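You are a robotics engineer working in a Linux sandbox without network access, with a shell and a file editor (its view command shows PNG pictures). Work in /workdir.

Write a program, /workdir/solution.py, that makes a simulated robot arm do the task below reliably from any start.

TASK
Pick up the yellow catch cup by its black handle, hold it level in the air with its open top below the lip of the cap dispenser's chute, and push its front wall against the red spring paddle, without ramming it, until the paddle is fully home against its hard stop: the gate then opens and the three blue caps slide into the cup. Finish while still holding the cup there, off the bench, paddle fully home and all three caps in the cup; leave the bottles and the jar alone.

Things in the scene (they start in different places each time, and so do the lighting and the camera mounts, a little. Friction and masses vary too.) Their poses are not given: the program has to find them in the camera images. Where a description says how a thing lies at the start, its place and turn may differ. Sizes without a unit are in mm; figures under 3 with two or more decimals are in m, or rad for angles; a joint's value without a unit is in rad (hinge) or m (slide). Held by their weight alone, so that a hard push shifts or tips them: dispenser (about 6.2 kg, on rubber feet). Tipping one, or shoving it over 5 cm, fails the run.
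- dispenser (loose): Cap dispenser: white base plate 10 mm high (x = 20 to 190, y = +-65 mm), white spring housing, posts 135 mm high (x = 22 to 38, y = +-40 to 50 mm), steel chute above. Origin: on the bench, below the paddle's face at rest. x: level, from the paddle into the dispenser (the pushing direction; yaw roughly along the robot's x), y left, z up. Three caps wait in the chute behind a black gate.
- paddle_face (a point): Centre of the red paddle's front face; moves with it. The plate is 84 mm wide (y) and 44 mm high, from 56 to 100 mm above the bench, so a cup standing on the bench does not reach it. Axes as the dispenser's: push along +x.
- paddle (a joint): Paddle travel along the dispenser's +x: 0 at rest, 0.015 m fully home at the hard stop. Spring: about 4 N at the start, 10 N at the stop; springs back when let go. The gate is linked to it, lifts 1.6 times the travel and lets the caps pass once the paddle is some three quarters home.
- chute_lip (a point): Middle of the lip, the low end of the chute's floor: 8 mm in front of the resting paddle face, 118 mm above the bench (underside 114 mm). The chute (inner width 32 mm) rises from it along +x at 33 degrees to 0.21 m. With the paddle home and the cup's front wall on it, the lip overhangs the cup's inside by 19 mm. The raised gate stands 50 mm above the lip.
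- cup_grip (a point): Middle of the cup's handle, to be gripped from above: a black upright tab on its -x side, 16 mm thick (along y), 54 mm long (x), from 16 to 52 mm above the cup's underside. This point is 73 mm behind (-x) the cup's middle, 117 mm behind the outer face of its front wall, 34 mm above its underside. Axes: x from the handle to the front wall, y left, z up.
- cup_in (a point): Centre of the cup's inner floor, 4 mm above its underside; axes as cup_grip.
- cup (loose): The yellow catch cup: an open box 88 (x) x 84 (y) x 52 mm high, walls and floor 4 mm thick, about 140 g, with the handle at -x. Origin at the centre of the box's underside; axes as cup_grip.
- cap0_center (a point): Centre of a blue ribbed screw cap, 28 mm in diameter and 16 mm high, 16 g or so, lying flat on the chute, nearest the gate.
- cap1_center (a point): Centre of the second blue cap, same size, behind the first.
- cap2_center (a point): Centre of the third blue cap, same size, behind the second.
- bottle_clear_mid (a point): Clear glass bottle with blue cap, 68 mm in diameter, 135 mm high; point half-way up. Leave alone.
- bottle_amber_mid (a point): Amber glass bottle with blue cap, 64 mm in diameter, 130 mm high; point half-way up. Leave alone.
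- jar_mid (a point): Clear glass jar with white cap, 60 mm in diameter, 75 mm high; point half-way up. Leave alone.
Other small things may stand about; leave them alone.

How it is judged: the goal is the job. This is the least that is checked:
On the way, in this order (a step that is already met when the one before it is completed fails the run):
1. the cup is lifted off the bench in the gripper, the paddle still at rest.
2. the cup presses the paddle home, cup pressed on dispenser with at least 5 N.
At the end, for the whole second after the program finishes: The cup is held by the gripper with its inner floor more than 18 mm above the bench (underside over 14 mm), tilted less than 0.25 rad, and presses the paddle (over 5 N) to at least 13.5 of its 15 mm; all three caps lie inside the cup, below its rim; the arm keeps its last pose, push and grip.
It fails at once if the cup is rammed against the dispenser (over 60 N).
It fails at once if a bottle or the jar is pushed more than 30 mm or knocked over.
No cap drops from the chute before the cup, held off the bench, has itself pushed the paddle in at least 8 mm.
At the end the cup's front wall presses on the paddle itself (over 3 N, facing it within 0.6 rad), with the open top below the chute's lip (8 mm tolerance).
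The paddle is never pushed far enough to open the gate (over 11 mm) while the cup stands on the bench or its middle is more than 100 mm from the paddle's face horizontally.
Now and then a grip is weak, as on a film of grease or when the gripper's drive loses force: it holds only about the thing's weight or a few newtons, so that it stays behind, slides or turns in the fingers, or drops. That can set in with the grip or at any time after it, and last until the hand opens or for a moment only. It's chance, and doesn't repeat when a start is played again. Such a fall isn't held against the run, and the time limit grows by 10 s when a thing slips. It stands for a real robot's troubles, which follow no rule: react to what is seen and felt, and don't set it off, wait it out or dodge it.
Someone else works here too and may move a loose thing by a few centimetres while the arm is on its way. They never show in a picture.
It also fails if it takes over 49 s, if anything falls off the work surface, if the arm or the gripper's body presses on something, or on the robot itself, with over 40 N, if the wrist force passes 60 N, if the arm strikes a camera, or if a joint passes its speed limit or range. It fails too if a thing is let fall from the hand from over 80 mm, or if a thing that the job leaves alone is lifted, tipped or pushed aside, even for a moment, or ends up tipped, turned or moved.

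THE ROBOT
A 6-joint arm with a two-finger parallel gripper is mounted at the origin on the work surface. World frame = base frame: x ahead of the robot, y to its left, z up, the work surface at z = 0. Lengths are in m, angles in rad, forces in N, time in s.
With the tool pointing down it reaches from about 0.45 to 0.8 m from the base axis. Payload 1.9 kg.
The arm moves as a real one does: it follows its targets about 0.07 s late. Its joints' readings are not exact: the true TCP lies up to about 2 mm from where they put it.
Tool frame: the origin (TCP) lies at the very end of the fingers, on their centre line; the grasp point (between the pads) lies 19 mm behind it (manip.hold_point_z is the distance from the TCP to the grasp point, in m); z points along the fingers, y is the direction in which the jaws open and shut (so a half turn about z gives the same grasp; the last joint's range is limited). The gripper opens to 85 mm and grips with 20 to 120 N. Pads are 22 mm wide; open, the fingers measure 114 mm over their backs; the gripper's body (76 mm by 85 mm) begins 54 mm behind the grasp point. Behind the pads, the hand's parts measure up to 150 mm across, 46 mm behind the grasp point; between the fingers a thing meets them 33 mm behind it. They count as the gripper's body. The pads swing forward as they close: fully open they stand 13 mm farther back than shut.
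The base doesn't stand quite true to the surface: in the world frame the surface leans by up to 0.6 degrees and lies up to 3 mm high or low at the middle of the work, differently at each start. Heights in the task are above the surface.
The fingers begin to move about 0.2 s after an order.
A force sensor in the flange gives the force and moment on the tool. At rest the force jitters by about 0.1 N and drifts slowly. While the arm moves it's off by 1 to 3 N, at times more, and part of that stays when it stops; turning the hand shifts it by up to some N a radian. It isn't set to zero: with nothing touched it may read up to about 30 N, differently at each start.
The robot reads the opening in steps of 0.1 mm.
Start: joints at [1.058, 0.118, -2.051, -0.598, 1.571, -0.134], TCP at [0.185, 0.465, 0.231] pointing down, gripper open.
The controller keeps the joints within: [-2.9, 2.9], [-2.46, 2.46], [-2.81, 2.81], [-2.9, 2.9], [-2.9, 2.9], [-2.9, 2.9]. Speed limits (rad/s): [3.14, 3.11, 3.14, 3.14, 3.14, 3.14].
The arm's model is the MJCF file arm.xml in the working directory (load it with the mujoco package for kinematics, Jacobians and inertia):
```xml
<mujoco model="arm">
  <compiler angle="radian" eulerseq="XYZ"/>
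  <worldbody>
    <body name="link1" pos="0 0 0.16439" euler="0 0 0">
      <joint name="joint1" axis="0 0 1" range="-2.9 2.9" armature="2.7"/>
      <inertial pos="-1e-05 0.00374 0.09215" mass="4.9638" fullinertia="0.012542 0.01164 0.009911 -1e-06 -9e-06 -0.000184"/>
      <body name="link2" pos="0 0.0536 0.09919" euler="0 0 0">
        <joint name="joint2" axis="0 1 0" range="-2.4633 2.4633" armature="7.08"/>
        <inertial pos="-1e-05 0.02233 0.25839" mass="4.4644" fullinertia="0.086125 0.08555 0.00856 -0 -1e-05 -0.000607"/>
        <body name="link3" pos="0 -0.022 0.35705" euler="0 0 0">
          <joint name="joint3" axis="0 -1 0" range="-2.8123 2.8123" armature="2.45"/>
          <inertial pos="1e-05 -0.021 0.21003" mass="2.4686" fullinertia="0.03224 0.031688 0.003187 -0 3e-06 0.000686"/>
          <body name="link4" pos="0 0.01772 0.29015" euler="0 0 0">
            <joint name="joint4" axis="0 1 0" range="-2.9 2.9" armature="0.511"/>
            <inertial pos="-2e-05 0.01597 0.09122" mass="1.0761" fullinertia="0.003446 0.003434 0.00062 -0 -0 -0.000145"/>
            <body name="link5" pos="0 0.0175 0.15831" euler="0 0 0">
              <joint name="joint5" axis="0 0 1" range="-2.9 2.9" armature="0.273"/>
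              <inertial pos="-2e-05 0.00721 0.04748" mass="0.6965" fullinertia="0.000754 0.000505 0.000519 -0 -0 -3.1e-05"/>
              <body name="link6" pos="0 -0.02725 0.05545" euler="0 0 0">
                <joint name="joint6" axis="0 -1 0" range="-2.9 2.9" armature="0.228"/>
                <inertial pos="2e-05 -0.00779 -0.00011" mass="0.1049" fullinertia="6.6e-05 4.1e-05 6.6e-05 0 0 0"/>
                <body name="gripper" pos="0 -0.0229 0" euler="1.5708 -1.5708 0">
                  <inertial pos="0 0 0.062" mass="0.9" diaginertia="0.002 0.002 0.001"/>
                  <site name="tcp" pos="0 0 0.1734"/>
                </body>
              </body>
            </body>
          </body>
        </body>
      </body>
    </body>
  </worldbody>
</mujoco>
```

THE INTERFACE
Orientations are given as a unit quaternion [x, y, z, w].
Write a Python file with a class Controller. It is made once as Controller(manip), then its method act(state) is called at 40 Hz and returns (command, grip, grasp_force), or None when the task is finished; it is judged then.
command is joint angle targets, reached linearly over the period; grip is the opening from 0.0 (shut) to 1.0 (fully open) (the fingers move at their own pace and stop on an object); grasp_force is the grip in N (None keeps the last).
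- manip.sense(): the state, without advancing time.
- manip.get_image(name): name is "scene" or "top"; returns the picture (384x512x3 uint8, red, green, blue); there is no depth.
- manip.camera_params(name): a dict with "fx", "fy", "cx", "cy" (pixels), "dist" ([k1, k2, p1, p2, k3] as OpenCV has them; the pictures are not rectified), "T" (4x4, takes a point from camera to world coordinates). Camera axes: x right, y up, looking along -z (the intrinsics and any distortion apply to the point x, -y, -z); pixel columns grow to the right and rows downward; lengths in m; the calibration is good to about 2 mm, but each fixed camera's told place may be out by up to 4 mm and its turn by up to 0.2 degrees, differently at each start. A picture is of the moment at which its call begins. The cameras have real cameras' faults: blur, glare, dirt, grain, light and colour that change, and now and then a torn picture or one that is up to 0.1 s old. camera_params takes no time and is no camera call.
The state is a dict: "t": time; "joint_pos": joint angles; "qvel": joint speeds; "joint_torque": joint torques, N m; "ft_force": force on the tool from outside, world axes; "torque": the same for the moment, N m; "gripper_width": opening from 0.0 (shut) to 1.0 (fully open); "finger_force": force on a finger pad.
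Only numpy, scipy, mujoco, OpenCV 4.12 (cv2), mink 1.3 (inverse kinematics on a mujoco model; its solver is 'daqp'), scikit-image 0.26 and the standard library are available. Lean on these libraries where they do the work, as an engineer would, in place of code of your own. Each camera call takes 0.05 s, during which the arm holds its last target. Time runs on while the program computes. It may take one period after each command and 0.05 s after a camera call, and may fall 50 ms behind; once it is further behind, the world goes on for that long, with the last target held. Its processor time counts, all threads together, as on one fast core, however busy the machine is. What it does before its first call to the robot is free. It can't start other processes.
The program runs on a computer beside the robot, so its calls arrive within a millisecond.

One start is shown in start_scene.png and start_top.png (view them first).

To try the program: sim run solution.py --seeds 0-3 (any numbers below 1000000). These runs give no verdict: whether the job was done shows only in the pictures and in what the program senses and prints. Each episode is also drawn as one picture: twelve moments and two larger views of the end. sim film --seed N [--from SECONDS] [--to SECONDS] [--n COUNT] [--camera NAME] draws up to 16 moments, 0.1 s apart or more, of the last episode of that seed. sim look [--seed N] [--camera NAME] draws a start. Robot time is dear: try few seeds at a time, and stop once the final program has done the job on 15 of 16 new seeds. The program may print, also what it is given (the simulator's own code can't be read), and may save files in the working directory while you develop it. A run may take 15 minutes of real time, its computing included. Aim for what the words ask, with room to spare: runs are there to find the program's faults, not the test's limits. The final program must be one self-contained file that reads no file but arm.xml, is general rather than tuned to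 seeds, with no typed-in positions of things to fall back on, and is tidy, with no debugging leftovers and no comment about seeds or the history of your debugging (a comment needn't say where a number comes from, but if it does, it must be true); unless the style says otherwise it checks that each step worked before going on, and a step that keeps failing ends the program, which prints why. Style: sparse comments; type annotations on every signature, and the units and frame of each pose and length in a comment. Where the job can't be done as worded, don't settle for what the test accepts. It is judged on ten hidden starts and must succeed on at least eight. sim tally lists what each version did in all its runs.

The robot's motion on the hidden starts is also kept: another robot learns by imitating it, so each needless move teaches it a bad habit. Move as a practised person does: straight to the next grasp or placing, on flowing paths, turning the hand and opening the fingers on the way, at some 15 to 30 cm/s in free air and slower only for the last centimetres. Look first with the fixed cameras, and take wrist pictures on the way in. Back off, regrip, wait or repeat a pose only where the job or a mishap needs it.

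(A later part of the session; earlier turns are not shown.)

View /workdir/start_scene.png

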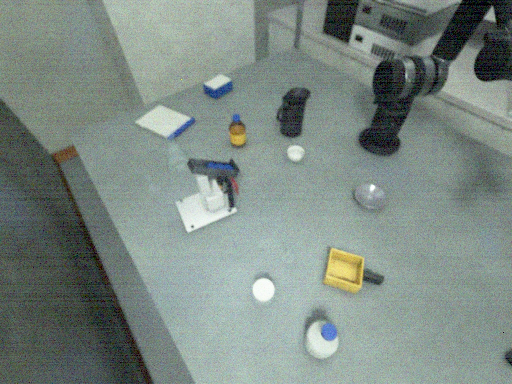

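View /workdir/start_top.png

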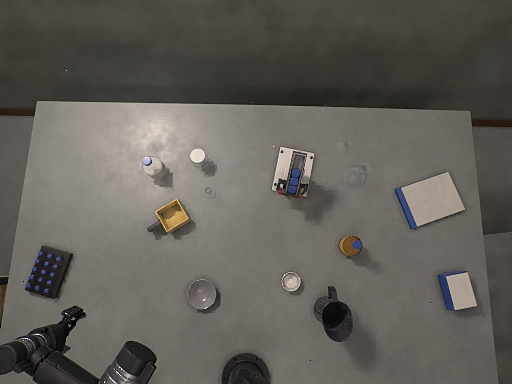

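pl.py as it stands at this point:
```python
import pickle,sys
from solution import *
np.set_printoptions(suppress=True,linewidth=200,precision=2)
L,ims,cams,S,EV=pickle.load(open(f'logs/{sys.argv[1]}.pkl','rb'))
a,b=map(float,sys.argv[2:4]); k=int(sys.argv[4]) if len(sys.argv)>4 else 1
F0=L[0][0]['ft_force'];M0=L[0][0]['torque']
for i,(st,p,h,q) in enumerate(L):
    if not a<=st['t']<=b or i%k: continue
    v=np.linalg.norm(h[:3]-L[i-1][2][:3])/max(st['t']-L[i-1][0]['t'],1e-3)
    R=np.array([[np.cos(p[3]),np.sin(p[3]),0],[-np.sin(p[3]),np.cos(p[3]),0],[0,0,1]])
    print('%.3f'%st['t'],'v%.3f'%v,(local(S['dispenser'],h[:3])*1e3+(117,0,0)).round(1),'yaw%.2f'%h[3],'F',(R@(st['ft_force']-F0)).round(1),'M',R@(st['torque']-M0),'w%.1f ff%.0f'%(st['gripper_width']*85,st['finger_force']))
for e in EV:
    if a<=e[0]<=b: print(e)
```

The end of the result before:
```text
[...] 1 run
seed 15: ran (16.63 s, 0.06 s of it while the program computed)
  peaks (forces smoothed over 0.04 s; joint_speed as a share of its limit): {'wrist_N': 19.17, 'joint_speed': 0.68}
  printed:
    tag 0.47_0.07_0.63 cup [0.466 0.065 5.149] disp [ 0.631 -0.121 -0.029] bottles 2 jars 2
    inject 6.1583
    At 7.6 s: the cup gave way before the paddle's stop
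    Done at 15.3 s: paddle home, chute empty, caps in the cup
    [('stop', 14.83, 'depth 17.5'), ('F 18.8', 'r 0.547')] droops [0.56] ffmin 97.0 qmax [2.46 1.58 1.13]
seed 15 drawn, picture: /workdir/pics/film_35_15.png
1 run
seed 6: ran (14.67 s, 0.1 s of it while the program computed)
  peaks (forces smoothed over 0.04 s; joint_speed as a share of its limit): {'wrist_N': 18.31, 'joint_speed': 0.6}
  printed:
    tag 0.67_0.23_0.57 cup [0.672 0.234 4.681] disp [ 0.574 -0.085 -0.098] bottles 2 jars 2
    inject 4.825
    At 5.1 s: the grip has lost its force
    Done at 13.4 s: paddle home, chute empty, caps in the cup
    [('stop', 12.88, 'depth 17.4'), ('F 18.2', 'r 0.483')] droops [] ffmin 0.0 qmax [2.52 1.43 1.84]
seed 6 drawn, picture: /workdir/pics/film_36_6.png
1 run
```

```bash
cd /workdir; sim film --seed 12 --from 3 --to 12 --n 16; sim film --seed 14 --from 4.8 --to 9.3 --n 16; sim film --seed 15 --from 6.2 --to 12.2 --n 16;sim film --seed 6 --from 4.8 --to 9.3 --n 16; python pl.py 0.37_0.21_0.57 2.8 12 8 | cut -c1-150
```

```text
picture: /workdir/pics/part_1_12.png
picture: /workdir/pics/part_2_14.png
picture: /workdir/pics/part_3_15.png
picture: /workdir/pics/part_4_6.png
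2.825 v0.004 [-129.4  322.9   33.7] yaw-0.28 F [-0.1  1.8 -0.1] M [-0.15  0.2   0.91] w16.9 ff0
3.025 v0.042 [-128.6  323.3   37. ] yaw6.00 F [-0.2  1.3 -2.8] M [-0.16  0.3   0.9 ] w14.7 ff97
3.225 v0.215 [-127.5  323.2   64.7] yaw6.00 F [-0.1  1.6 -2.2] M [-0.13  0.22  0.92] w16.0 ff97
3.475 v0.220 [-119.3  303.3  115.6] yaw6.01 F [-0.9  3.2 -0.6] M [-0.14  0.25  0.89] w16.0 ff97
3.675 v0.288 [-106.7  250.7  121.4] yaw6.03 F [0.8 1.6 0.8] M [-0.18  0.23  0.87] w16.0 ff97
3.925 v0.287 [-89.8 182.3 119.7] yaw6.07 F [-0.8  3.8 -0.9] M [-0.18  0.19  0.88] w16.0 ff97
4.125 v0.280 [-76.8 127.9 120.2] yaw6.09 F [-1.2  3.8 -0.9] M [-0.09  0.25  0.84] w16.0 ff97
4.375 v0.285 [-57.9  60.3 120.9] yaw6.12 F [ 0.1  2.8 -0.3] M [-0.16  0.21  0.83] w16.0 ff97
4.625 v0.172 [-42.6   5.7  97.2] yaw6.14 F [-1.2  1.5 -0.4] M [-0.16  0.26  0.81] w16.0 ff97
4.825 v0.085 [-25.6  -2.7  85.1] yaw6.14 F [0.8 0.4 0.7] M [-0.14  0.15  0.81] w16.0 ff97
5.075 v0.037 [-18.6  -1.1  85.6] yaw6.15 F [-0.5  1.2 -0.3] M [-0.12  0.2   0.81] w16.0 ff97
5.325 v0.029 [-10.   -0.2  84.5] yaw6.15 F [-0.5  1.8 -0.1] M [-0.13  0.16  0.81] w16.0 ff97
5.525 v0.039 [-4.6  0.  84.1] yaw6.15 F [-0.4  2.   0.1] M [-0.12  0.19  0.81] w16.0 ff97
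5.775 v0.015 [ 3.  -0.  84.1] yaw6.15 F [-0.8  2.   0.2] M [-0.13  0.19  0.81] w16.0 ff97
5.975 v0.038 [ 9.6 -0.  84. ] yaw6.15 F [0.1 2.1 0.3] M [-0.15  0.21  0.79] w16.0 ff97
6.225 v0.024 [16.3  0.1 83.9] yaw6.15 F [-1.3  1.7 -0. ] M [-0.12  0.2   0.81] w16.0 ff97
6.425 v0.019 [23.1 -0.1 84.2] yaw6.15 F [ 0.9  1.3 -0.3] M [-0.13  0.15  0.79] w16.0 ff97
6.625 v0.153 [ 7.1  2.5 81.8] yaw6.15 F [0.9 1.3 0.2] M [-0.12  0.19  0.79] w16.0 ff97
6.825 v0.145 [-23.6   2.9  81.8] yaw6.15 F [-0.8  1.9  0.2] M [-0.14  0.24  0.79] w16.0 ff97
7.075 v0.018 [-37.7   1.8  82.7] yaw6.15 F [ 0.5  2.1 -0.5] M [-0.15  0.23  0.79] w16.0 ff97
7.275 v0.119 [-35.3   0.1  72.4] yaw6.15 F [-0.8  1.   0.1] M [-0.11  0.2   0.79] w16.0 ff97
7.475 v0.055 [-36.5   0.3  56. ] yaw6.15 F [0.  1.7 1. ] M [-0.1   0.2   0.79] w16.0 ff97
7.675 v0.041 [-37.1   0.1  47. ] yaw6.15 F [0.2 1.3 0.3] M [-0.12  0.21  0.79] w16.0 ff97
7.875 v0.045 [-38.2   0.2  38.3] yaw6.15 F [ 0.9  1.4 -0. ] M [-0.1   0.21  0.79] w16.0 ff97
8.075 v0.001 [-39.5   0.5  32.7] yaw6.15 F [-0.2  1.6  0.7] M [-0.1   0.2   0.79] w16.0 ff0
8.275 v0.006 [-38.8   0.3  33. ] yaw6.15 F [0.3 1.6 0.5] M [-0.11  0.2   0.79] w29.3 ff0
8.575 v0.008 [-38.2   0.1  33.4] yaw6.15 F [-0.6  1.4 -0.8] M [-0.13  0.22  0.8 ] w60.0 ff0
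8.775 v0.098 [-36.3  -0.5  44.9] yaw6.15 F [-0.8  2.  -0.8] M [-0.13  0.21  0.8 ] w60.0 ff0
8.975 v0.102 [-35.2  -0.8  65.4] yaw6.15 F [ 0.3  1.8 -0.5] M [-0.14  0.21  0.79] w60.0 ff0
9.175 v0.151 [-38.4   5.9  88.2] yaw6.14 F [ 0.4 -0.4 -0.4] M [-0.16  0.21  0.79] w60.0 ff0
9.375 v0.200 [-48.2  36.  104.8] yaw6.13 F [-0.6  1.6 -1. ] M [-0.14  0.23  0.78] w60.0 ff0
9.575 v0.219 [-62.8  75.5 108.8] yaw6.11 F [ 1.7  1.1 -0.1] M [-0.13  0.23  0.8 ] w60.0 ff0
9.825 v0.231 [-81.6 128.  110.6] yaw6.09 F [-0.3  2.9 -0.3] M [-0.05  0.28  0.81] w60.0 ff0
10.025 v0.226 [-95.9 169.6 111.1] yaw6.08 F [0.5 0.7 0.9] M [-0.13  0.25  0.82] w60.0 ff0
10.275 v0.212 [-115.1  221.5  111.1] yaw6.06 F [ 1.5  0.3 -1.2] M [-0.19  0.23  0.83] w60.0 ff0
10.475 v0.221 [-129.1  264.6  112. ] yaw6.05 F [0.4 1.3 0.6] M [-0.14  0.24  0.84] w60.0 ff0
10.725 v0.175 [-143.8  307.7   95.7] yaw6.03 F [-1.2  0.9  1.1] M [-0.08  0.24  0.86] w60.0 ff0
10.925 v0.110 [-146.9  314.6   67.5] yaw6.03 F [-0.5  1.9  0.2] M [-0.12  0.23  0.85] w60.0 ff0
11.125 v0.091 [-147.3  314.7   48.4] yaw6.03 F [0.3 1.  1. ] M [-0.14  0.2   0.88] w60.0 ff0
11.425 v0.008 [-148.6  315.2   34.5] yaw6.03 F [-0.1  1.5  0.6] M [-0.12  0.23  0.86] w43.1 ff0
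11.625 v0.012 [-149.   316.3   34.9] yaw6.03 F [2.2 2.8 7. ] M [-0.29 -0.19  0.83] w14.6 ff99
11.825 v0.050 [-149.3  316.5   38. ] yaw6.03 F [-0.5  1.2 -3. ] M [-0.17  0.33  0.88] w14.6 ff97
(3.3, 'droop', 0.0, 0.012)
(3.3, 'sight_dispenser', ('scene', (array([ 0.  , -0.  ,  0.01]), 0.85)), 0.012)
(3.7, 'droop', 0.0, 0.032)
(3.7, 'sight_dispenser', ('scene', (array([ 0.  , -0.  ,  0.01]), 0.86)), 0.012)
(4.12, 'droop', 0.0, 0.004)
(4.12, 'sight_dispenser', ('scene', (array([0., 0., 0.]), 0.86)), 0.012)
(4.53, 'droop', 0.0, 0.0)
(4.53, 'sight_dispenser', ('scene', (array([ 0.  , -0.  ,  0.01]), 0.85)), 0.012)
(4.85, 'droop', 0.0, 0.004)
(4.85, 'sight_dispenser', ('scene', (array([ 0.  , -0.  ,  0.01]), 0.85)), 0.013)
(5.25, 'droop', 0.0, 0.004)
(5.25, 'sight_dispenser', ('scene', (array([ 0.  , -0.  ,  0.01]), 0.85)), 0.008)
(5.65, 'droop', 0.0, 0.002)
(5.65, 'sight_dispenser', ('scene', (array([ 0.  , -0.  ,  0.01]), 0.84)), 0.013)
(6.05, 'droop', 0.0, 0.0)
(6.05, 'sight_dispenser', ('scene', (array([ 0.  , -0.  ,  0.01]), 0.84)), 0.018)
(6.95, 'droop', 0.0, 0.004)
(8.47, 'sight_cup', ('top', (array([-0.02, -0.  , -4.68]), 0.96)), 0.012)
(8.47, 'sight_cup', ('scene', (array([-0.02, -0.  , -4.67]), 0.84)), 0.008)
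(8.47, 'sight_cup', ('top', (array([-0.02, -0.  ,  0.03]), 1.0)), 0.012)
(8.47, 'sight_cup', ('scene', (array([-0.02, -0.  ,  0.03]), 1.0)), 0.008)
(9.75, 'sight_cup', ('scene', (array([ 0., -0.,  0.]), 1.0)), 0.011)
(10.15, 'sight_cup', ('scene', (array([0.  , 0.  , 0.01]), 0.98)), 0.008)
(10.55, 'sight_cup', ('scene', (array([0.  , 0.  , 0.01]), 1.0)), 0.008)
(11.28, 'sight_cup', ('scene', (array([-0.  ,  0.  ,  0.01]), 1.0)), 0.012)
(11.35, 'sight_dispenser', ('top', (array([0., 0., 0.]), 1.5)), 0.012)
```

View /workdir/pics/part_2_14.png

View /workdir/pics/part_3_15.png

View /workdir/pics/part_4_6.png

```bash
cd /workdir; python pl.py 0.47_0.07_0.63 6.1 12 4 | cut -c1-150;  python pl.py 0.65_0.27_0.58 4.8 9.5 5 | cut -c1-150
```

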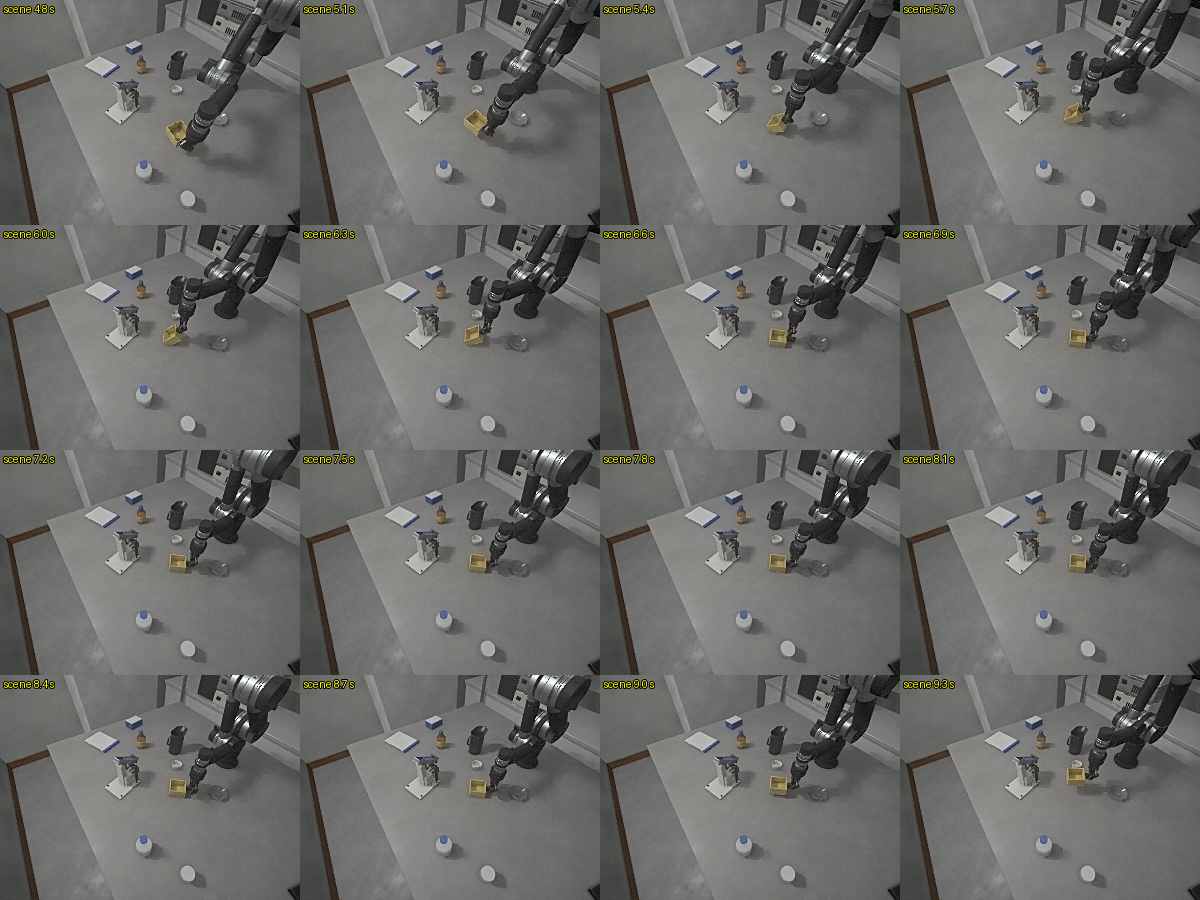

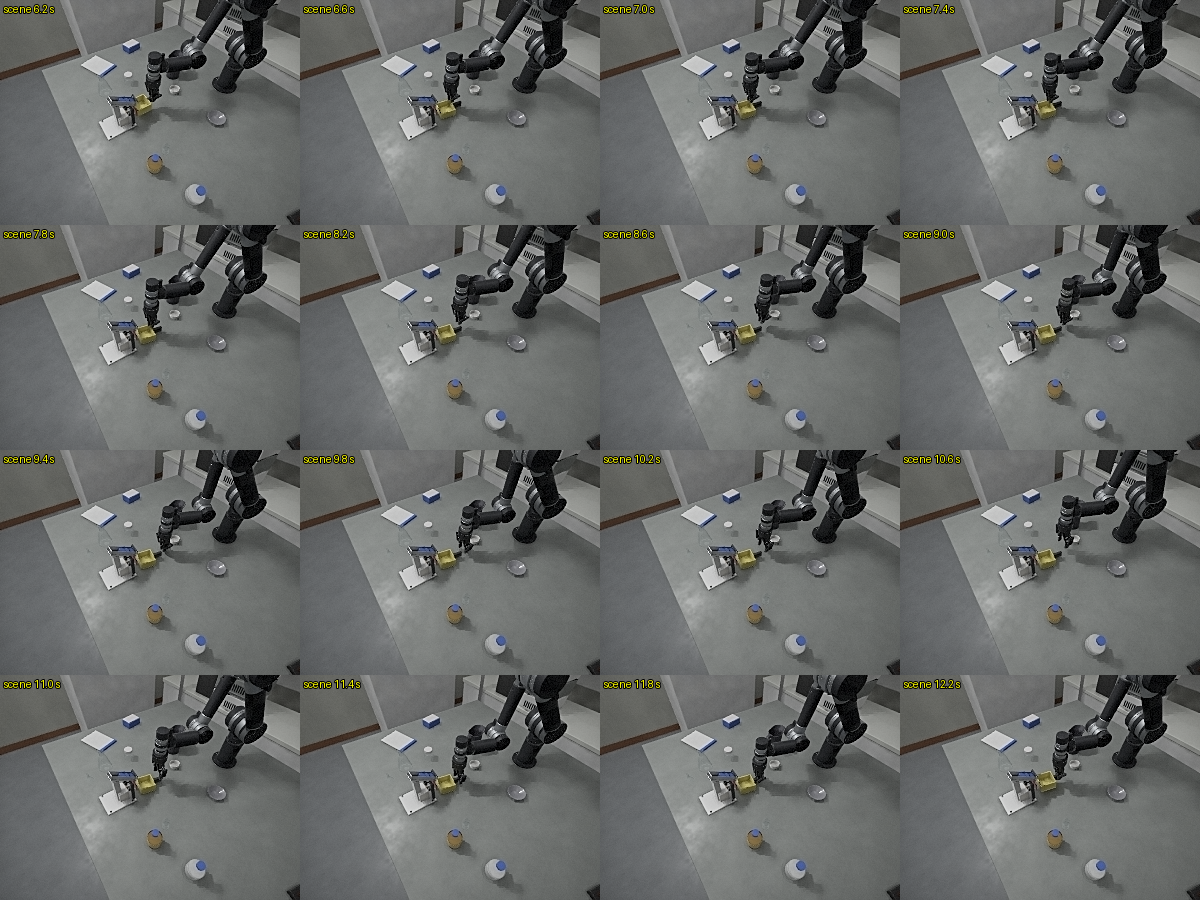

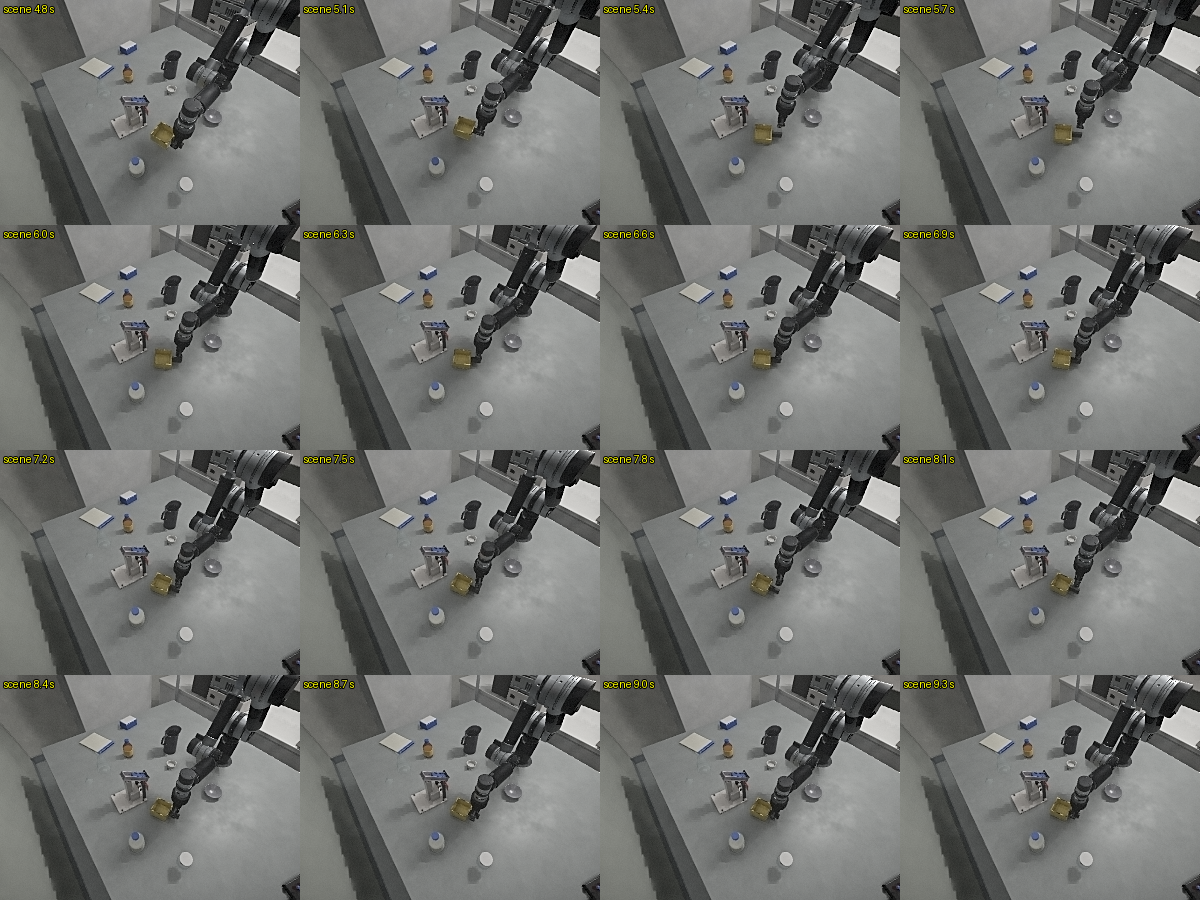

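```text
6.208 v0.013 [ 2.3  0.1 83.5] yaw6.25 F [-4.9 -1.4  0.8] M [-0.06  0.65 -0.34] w14.6 ff97
6.308 v0.027 [ 4.7  0.1 83.4] yaw6.25 F [-5.5 -1.7  1.2] M [ 0.04  0.78 -0.32] w14.6 ff97
6.408 v0.025 [ 7.2  0.1 83.3] yaw6.25 F [ 0.1 -1.7 -1. ] M [ 0.09  0.   -0.2 ] w16.0 ff97
6.508 v0.034 [10.8 -0.1 84.3] yaw6.25 F [ 1.2 -3.1 -0.9] M [-0.27 -0.13 -0.18] w16.0 ff97
6.608 v0.023 [13.4 -0.1 84.5] yaw6.25 F [ 0.9 -1.6  0.6] M [-0.01 -0.21 -0.19] w16.0 ff97
6.708 v0.010 [14.9 -0.1 84.3] yaw6.25 F [ 0.7 -2.1  0.7] M [-0.02 -0.2  -0.18] w16.0 ff97
6.808 v0.007 [15.6  0.  84.1] yaw6.25 F [ 0.6 -1.7  0.3] M [-0.02 -0.19 -0.19] w16.0 ff97
6.908 v0.010 [16.5  0.  84.1] yaw6.25 F [ 0.8 -1.6  0.9] M [-0.01 -0.2  -0.19] w16.0 ff97
7.008 v0.010 [17.5 -0.  84.1] yaw6.25 F [ 0.6 -2.   0.9] M [-0.01 -0.2  -0.19] w16.0 ff97
7.108 v0.010 [18.5 -0.  84. ] yaw6.25 F [ 1.  -2.   0.7] M [-0.01 -0.19 -0.19] w16.0 ff97
7.208 v0.010 [19.5 -0.  84. ] yaw6.25 F [ 0.9 -2.5  0.7] M [-0.   -0.19 -0.19] w16.0 ff97
7.308 v0.010 [20.5 -0.  84. ] yaw6.25 F [ 0.5 -2.4  0.3] M [-0.01 -0.2  -0.2 ] w16.0 ff97
7.408 v0.010 [21.5  0.  84. ] yaw6.25 F [ 0.5 -2.2  0.4] M [-0.01 -0.2  -0.18] w16.0 ff97
7.508 v0.010 [22.5 -0.  84. ] yaw6.25 F [ 0.7 -1.7  0.5] M [-0.01 -0.21 -0.17] w16.0 ff97
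7.608 v0.010 [23.5  0.  84. ] yaw6.25 F [ 0.6 -1.8  0.7] M [-0.01 -0.21 -0.19] w16.0 ff97
7.708 v0.023 [23.2  0.1 83.7] yaw6.25 F [ 1.8 -2.7  1.2] M [-0.04 -0.28 -0.18] w16.0 ff97
7.808 v0.120 [15.2  2.1 82. ] yaw6.26 F [ 2.5 -2.5  0.7] M [ 0.01 -0.24 -0.21] w16.0 ff97
7.908 v0.158 [ 0.1  3.2 81.4] yaw6.26 F [ 2.7 -2.8  0.8] M [-0.   -0.17 -0.22] w16.0 ff97
8.008 v0.150 [-15.2   3.3  81.6] yaw6.26 F [ 0.8 -1.5 -0.2] M [-0.02 -0.18 -0.2 ] w16.0 ff97
8.108 v0.134 [-29.5   3.2  81.7] yaw6.26 F [-0.4 -0.8  0.3] M [-0.02 -0.14 -0.2 ] w16.0 ff97
8.208 v0.054 [-38.3   3.1  81.6] yaw6.26 F [ 0.8 -1.8  0.9] M [-0.01 -0.13 -0.2 ] w16.0 ff97
8.358 v0.016 [-39.2   1.5  83. ] yaw6.26 F [ 1.5 -1.7  0.3] M [-0.02 -0.22 -0.19] w16.0 ff97
8.458 v0.079 [-43.8   0.4  82.7] yaw6.26 F [ 1.7 -2.5  1.5] M [-0.03 -0.21 -0.2 ] w16.0 ff97
8.558 v0.120 [-54.    0.2  78.6] yaw6.26 F [ 0.9 -1.8  0.6] M [-0.02 -0.16 -0.21] w16.0 ff97
8.658 v0.099 [-62.6   0.2  72. ] yaw6.25 F [ 0.9 -1.5  0.3] M [-0.02 -0.15 -0.2 ] w16.0 ff97
8.758 v0.080 [-67.8   0.2  65. ] yaw6.25 F [ 0.9 -2.3  0.6] M [-0.01 -0.17 -0.2 ] w16.0 ff97
8.858 v0.063 [-70.7   0.2  58.7] yaw6.25 F [ 0.6 -2.5  0.8] M [-0.01 -0.18 -0.18] w16.0 ff97
8.958 v0.053 [-72.4   0.1  53.4] yaw6.25 F [ 1.  -1.9  0.8] M [-0.   -0.18 -0.2 ] w16.0 ff97
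9.058 v0.044 [-73.6   0.1  48.8] yaw6.25 F [ 1.3 -2.4  0.9] M [-0.01 -0.2  -0.19] w16.0 ff97
9.158 v0.043 [-74.3   0.   44.6] yaw6.25 F [ 1.8 -1.8  0.9] M [-0.01 -0.19 -0.2 ] w16.0 ff97
9.258 v0.043 [-74.9  -0.   40.4] yaw6.25 F [ 1.4 -1.9  0.7] M [-0.01 -0.19 -0.2 ] w16.0 ff97
9.358 v0.043 [-75.5   0.1  36.1] yaw6.25 F [ 1.6 -1.7  0.2] M [-0.01 -0.18 -0.19] w16.0 ff97
9.458 v0.017 [-76.2   0.3  33.2] yaw6.25 F [ 0.6 -1.9  0.3] M [-0.   -0.21 -0.19] w16.0 ff0
9.558 v0.001 [-76.2   0.3  33.1] yaw6.25 F [ 1.1 -2.   0.9] M [-0.01 -0.2  -0.2 ] w16.0 ff0
9.658 v0.000 [-76.2   0.3  33.1] yaw6.25 F [ 1.1 -2.1  0.9] M [-0.01 -0.2  -0.21] w25.6 ff0
9.758 v0.000 [-76.2   0.3  33.1] yaw6.25 F [ 1.1 -2.1  0.9] M [-0.   -0.19 -0.19] w40.4 ff0
9.958 v0.000 [-76.2   0.3  33.1] yaw6.25 F [ 1.  -2.   0.8] M [-0.01 -0.2  -0.19] w60.0 ff0
10.058 v0.043 [-75.2  -0.1  35.7] yaw6.25 F [ 2.1 -1.5  0.3] M [-0.03 -0.2  -0.17] w60.0 ff0
10.158 v0.087 [-74.8  -0.2  42.1] yaw6.25 F [ 0.4 -3.2 -0.3] M [-0.03 -0.17 -0.18] w60.0 ff0
10.258 v0.101 [-73.8  -0.7  52.2] yaw6.25 F [ 0.8 -2.3  0.7] M [-0.02 -0.18 -0.19] w60.0 ff0
10.358 v0.098 [-73.7  -0.7  62. ] yaw6.25 F [ 0.3 -2.  -0.2] M [-0.03 -0.16 -0.19] w60.0 ff0
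10.458 v0.098 [-74.7  -0.3  71.7] yaw6.25 F [ 0.8 -2.4  0.3] M [-0.   -0.16 -0.2 ] w60.0 ff0
10.558 v0.132 [-73.1   0.1  82.9] yaw6.24 F [-0.  -1.6  0.5] M [-0.05 -0.11 -0.2 ] w60.0 ff0
10.658 v0.170 [-62.1   3.3  93.5] yaw6.20 F [-0.  -1.2  0.5] M [-0.02 -0.16 -0.2 ] w60.0 ff0
10.758 v0.174 [-46.2   8.9  97.8] yaw6.15 F [ 2.  -2.3  1.4] M [-0.   -0.22 -0.21] w60.0 ff0
10.858 v0.139 [-31.8  14.6  97.6] yaw6.11 F [ 2.2 -1.7  0.3] M [ 0.04 -0.24 -0.21] w60.0 ff0
10.958 v0.123 [-24.5  18.1  90.2] yaw6.08 F [ 1.3 -1.8  0.8] M [ 0.04 -0.25 -0.24] w60.0 ff0
11.058 v0.145 [-23.3  19.1  76.1] yaw6.08 F [ 0.9 -0.8 -0.1] M [ 0.01 -0.21 -0.22] w60.0 ff0
11.158 v0.107 [-23.4  19.1  64. ] yaw6.08 F [ 0.9 -1.2  1.4] M [ 0.01 -0.22 -0.23] w60.0 ff0
11.258 v0.093 [-23.4  19.1  54.3] yaw6.08 F [ 1.7 -1.4  1.7] M [ 0.01 -0.23 -0.23] w60.0 ff0
11.358 v0.088 [-23.9  19.3  45.3] yaw6.08 F [ 1.7 -2.6  0.1] M [ 0.01 -0.2  -0.24] w60.0 ff0
11.458 v0.066 [-24.   19.7  37.6] yaw6.08 F [ 1.8 -2.9  0.6] M [ 0.02 -0.21 -0.23] w60.0 ff0
11.658 v0.009 [-23.2  21.3  34.1] yaw6.08 F [ 1.3 -2.6  1. ] M [ 0.01 -0.23 -0.23] w39.4 ff0
11.758 v0.005 [-22.9  21.8  34.3] yaw6.08 F [ 1.7 -2.4  0.8] M [ 0.01 -0.21 -0.24] w24.4 ff0
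11.858 v0.008 [-22.4  21.9  34.7] yaw6.08 F [ 0.8 -2.4  2.9] M [ 0.22 -0.14 -0.19] w14.6 ff97
11.958 v0.010 [-22.2  22.   35. ] yaw6.08 F [ 1.  -2.5 -0.9] M [ 0.02 -0.13 -0.22] w14.6 ff97
(8.21, 'droop', 0.56, 0.028)
(9.88, 'sight_cup', ('top', (array([ 0.07, -0.11, -3.79]), 1.0)), 0.012)
(9.88, 'sight_cup', ('scene', (array([ 0.06, -0.11, -5.32]), 0.5)), 0.012)
(9.88, 'sight_cup', ('top', (array([ 0.07, -0.11,  0.92]), 1.0)), 0.012)
(9.88, 'sight_cup', ('scene', (array([ 0.06, -0.11,  0.95]), 0.48)), 0.012)
(11.48, 'sight_cup', ('scene', (array([-0.  , -0.  ,  0.01]), 0.52)), 0.012)
(11.56, 'sight_dispenser', ('top', (array([0., 0., 0.]), 1.47)), 0.011)
4.917 v0.214 [218.9 421.2 119.6] yaw4.67 F [-2.4  0.5 -2. ] M [-0.12  0.15  0.26] w14.7 ff97
5.042 v0.252 [191.7 406.2 120.1] yaw4.79 F [-1.4  0.5 -3.5] M [-0.17  0.1   0.23] w14.7 ff97
5.167 v0.241 [166.  390.  120.3] yaw4.91 F [-0.5  2.4 -0.1] M [-0.18  0.01  0.2 ] w16.0 ff97
5.342 v0.217 [132.7 365.5 119.9] yaw5.06 F [-1.6  1.9 -2.3] M [-0.04  0.09  0.17] w16.0 ff97
5.467 v0.245 [110.  344.9 120.2] yaw5.19 F [-1.1 -0.9 -0.8] M [-0.11  0.06  0.14] w16.0 ff97
5.592 v0.240 [ 89.2 323.3 120.4] yaw5.32 F [ 0.3  1.9 -0.8] M [-0.11  0.09  0.12] w16.0 ff97
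5.767 v0.167 [ 65.4 295.2 120.2] yaw5.45 F [-1.6  2.2  0.8] M [-0.07  0.08  0.07] w16.0 ff97
5.892 v0.106 [ 54.6 280.3 120.2] yaw5.53 F [-1.3  0.8 -1.1] M [-0.14  0.02  0.07] w16.0 ff97
6.067 v0.009 [ 52.  277.  120.4] yaw5.54 F [ 0.1  1.4 -0.9] M [-0.08 -0.02  0.06] w16.0 ff97
6.192 v0.109 [ 48.  283.3 118.6] yaw5.54 F [ 0.5  2.9 -0.5] M [-0.1   0.    0.05] w16.0 ff97
6.317 v0.128 [ 40.  295.8 112.1] yaw5.55 F [-1.5  0.8 -0.9] M [-0.11  0.06  0.06] w16.0 ff97
6.442 v0.118 [ 33.4 307.4 105.1] yaw5.55 F [-0.3  1.2  1.1] M [-0.13  0.05  0.04] w16.0 ff97
6.567 v0.119 [ 27.6 317.5  96.2] yaw5.55 F [-0.2  0.6  1. ] M [-0.13  0.06  0.04] w16.0 ff97
6.692 v0.121 [ 22.7 325.7  84.7] yaw5.55 F [-1.1  1.4  0.8] M [-0.13  0.05  0.05] w16.0 ff97
6.817 v0.107 [ 19.2 331.2  71.8] yaw5.55 F [-0.5 -0.1 -1.5] M [-0.12  0.05  0.05] w16.0 ff97
6.942 v0.071 [ 17.6 333.7  61.7] yaw5.55 F [-1.  -0.1  0.4] M [-0.15  0.01  0.06] w16.0 ff97
7.067 v0.050 [ 17.  334.8  54.7] yaw5.55 F [-0.6  0.2  0.3] M [-0.16  0.01  0.06] w16.0 ff97
7.192 v0.044 [ 16.6 335.7  49.2] yaw5.55 F [0.2 0.2 0.7] M [-0.16  0.02  0.05] w16.0 ff97
7.317 v0.045 [ 16.  336.7  43.8] yaw5.55 F [-1.3  0.9  0.4] M [-0.11  0.03  0.05] w16.0 ff97
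7.442 v0.046 [ 15.2 337.5  38.2] yaw5.55 F [-0.6  0.7  0.4] M [-0.06  0.02  0.06] w16.0 ff97
7.567 v0.023 [ 14.3 338.1  34.1] yaw5.55 F [-2.1  1.3  2.7] M [0.06 0.19 0.08] w16.0 ff2
7.692 v0.000 [ 14.1 338.2  33.3] yaw5.55 F [-1.7  1.1  2.5] M [0.   0.17 0.09] w16.0 ff2
7.817 v0.005 [ 14.5 338.1  33.4] yaw5.55 F [-1.1  0.4 -0.2] M [-0.13  0.04  0.06] w25.6 ff0
7.942 v0.002 [ 14.9 337.9  33.5] yaw5.55 F [-0.8  0.6  0.4] M [-0.12  0.04  0.05] w44.1 ff0
8.167 v0.000 [ 15.2 337.9  33.6] yaw5.55 F [-0.8  0.8  0.3] M [-0.11  0.04  0.06] w60.0 ff0
8.392 v0.000 [ 15.2 337.9  33.6] yaw5.57 F [-1.2  0.3 -0. ] M [-0.12  0.03  0.06] w50.6 ff0
8.517 v0.000 [ 15.2 337.9  33.6] yaw5.57 F [-1.1  0.5  0.2] M [-0.11  0.03  0.06] w31.9 ff0
8.642 v0.010 [ 15.4 337.8  33.8] yaw5.57 F [0.1 3.7 4.2] M [ 0.29 -0.23  0.21] w14.7 ff99
8.767 v0.033 [ 16.  337.6  35.5] yaw5.57 F [-0.5  0.6 -1.8] M [-0.11  0.14  0.05] w14.7 ff97
8.892 v0.099 [ 16.4 337.5  43.4] yaw5.57 F [-0.2  0.8 -3.1] M [-0.14  0.14  0.04] w14.7 ff97
9.017 v0.212 [ 15.8 337.6  64.4] yaw5.57 F [-1.   2.4 -3.1] M [-0.1   0.14  0.05] w14.7 ff97
9.192 v0.217 [ 14.6 328.3 106.4] yaw5.61 F [-1.5  3.1  0.4] M [0.07 0.17 0.06] w14.7 ff97
9.317 v0.242 [  9.3 305.6 117.7] yaw5.68 F [-2.1  2.1 -2.1] M [-0.08  0.19  0.03] w14.7 ff97
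9.442 v0.259 [  2.3 274.4 120.5] yaw5.78 F [ 0.2  1.1 -2.3] M [-0.1   0.16  0.  ] w14.7 ff97
(5.22, 'droop', 0.0, 0.028)
(5.22, 'sight_dispenser', ('scene', (array([0., 0., 0.]), 1.04)), 0.012)
(5.62, 'droop', 0.86, 0.032)
(5.92, 'droop', 0.89, 0.028)
(8.04, 'sight_cup', ('top', (array([-0.17, -0.2 , -3.4 ]), 0.47)), 0.012)
(8.04, 'sight_cup', ('scene', (array([-0.17, -0.2 , -3.34]), 0.74)), 0.015)
(8.04, 'sight_cup', ('top', (array([-0.17, -0.2 ,  1.32]), 0.5)), 0.008)
(8.04, 'sight_cup', ('scene', (array([-0.17, -0.2 ,  1.33]), 0.96)), 0.012)
(8.24, 'sight_cup', ('scene', (array([0.  , 0.  , 0.01]), 0.91)), 0.011)
(8.32, 'sight_dispenser', ('top', (array([0., 0., 0.]), 1.11)), 0.011)
(9.09, 'droop', 0.0, 0.012)
(9.09, 'sight_dispenser', ('scene', (array([ 0.  , -0.  ,  0.01]), 1.08)), 0.016)
(9.49, 'droop', 0.0, 0.016)
(9.49, 'sight_dispenser', ('scene', (array([0.  , 0.  , 0.01]), 1.09)), 0.02)
```

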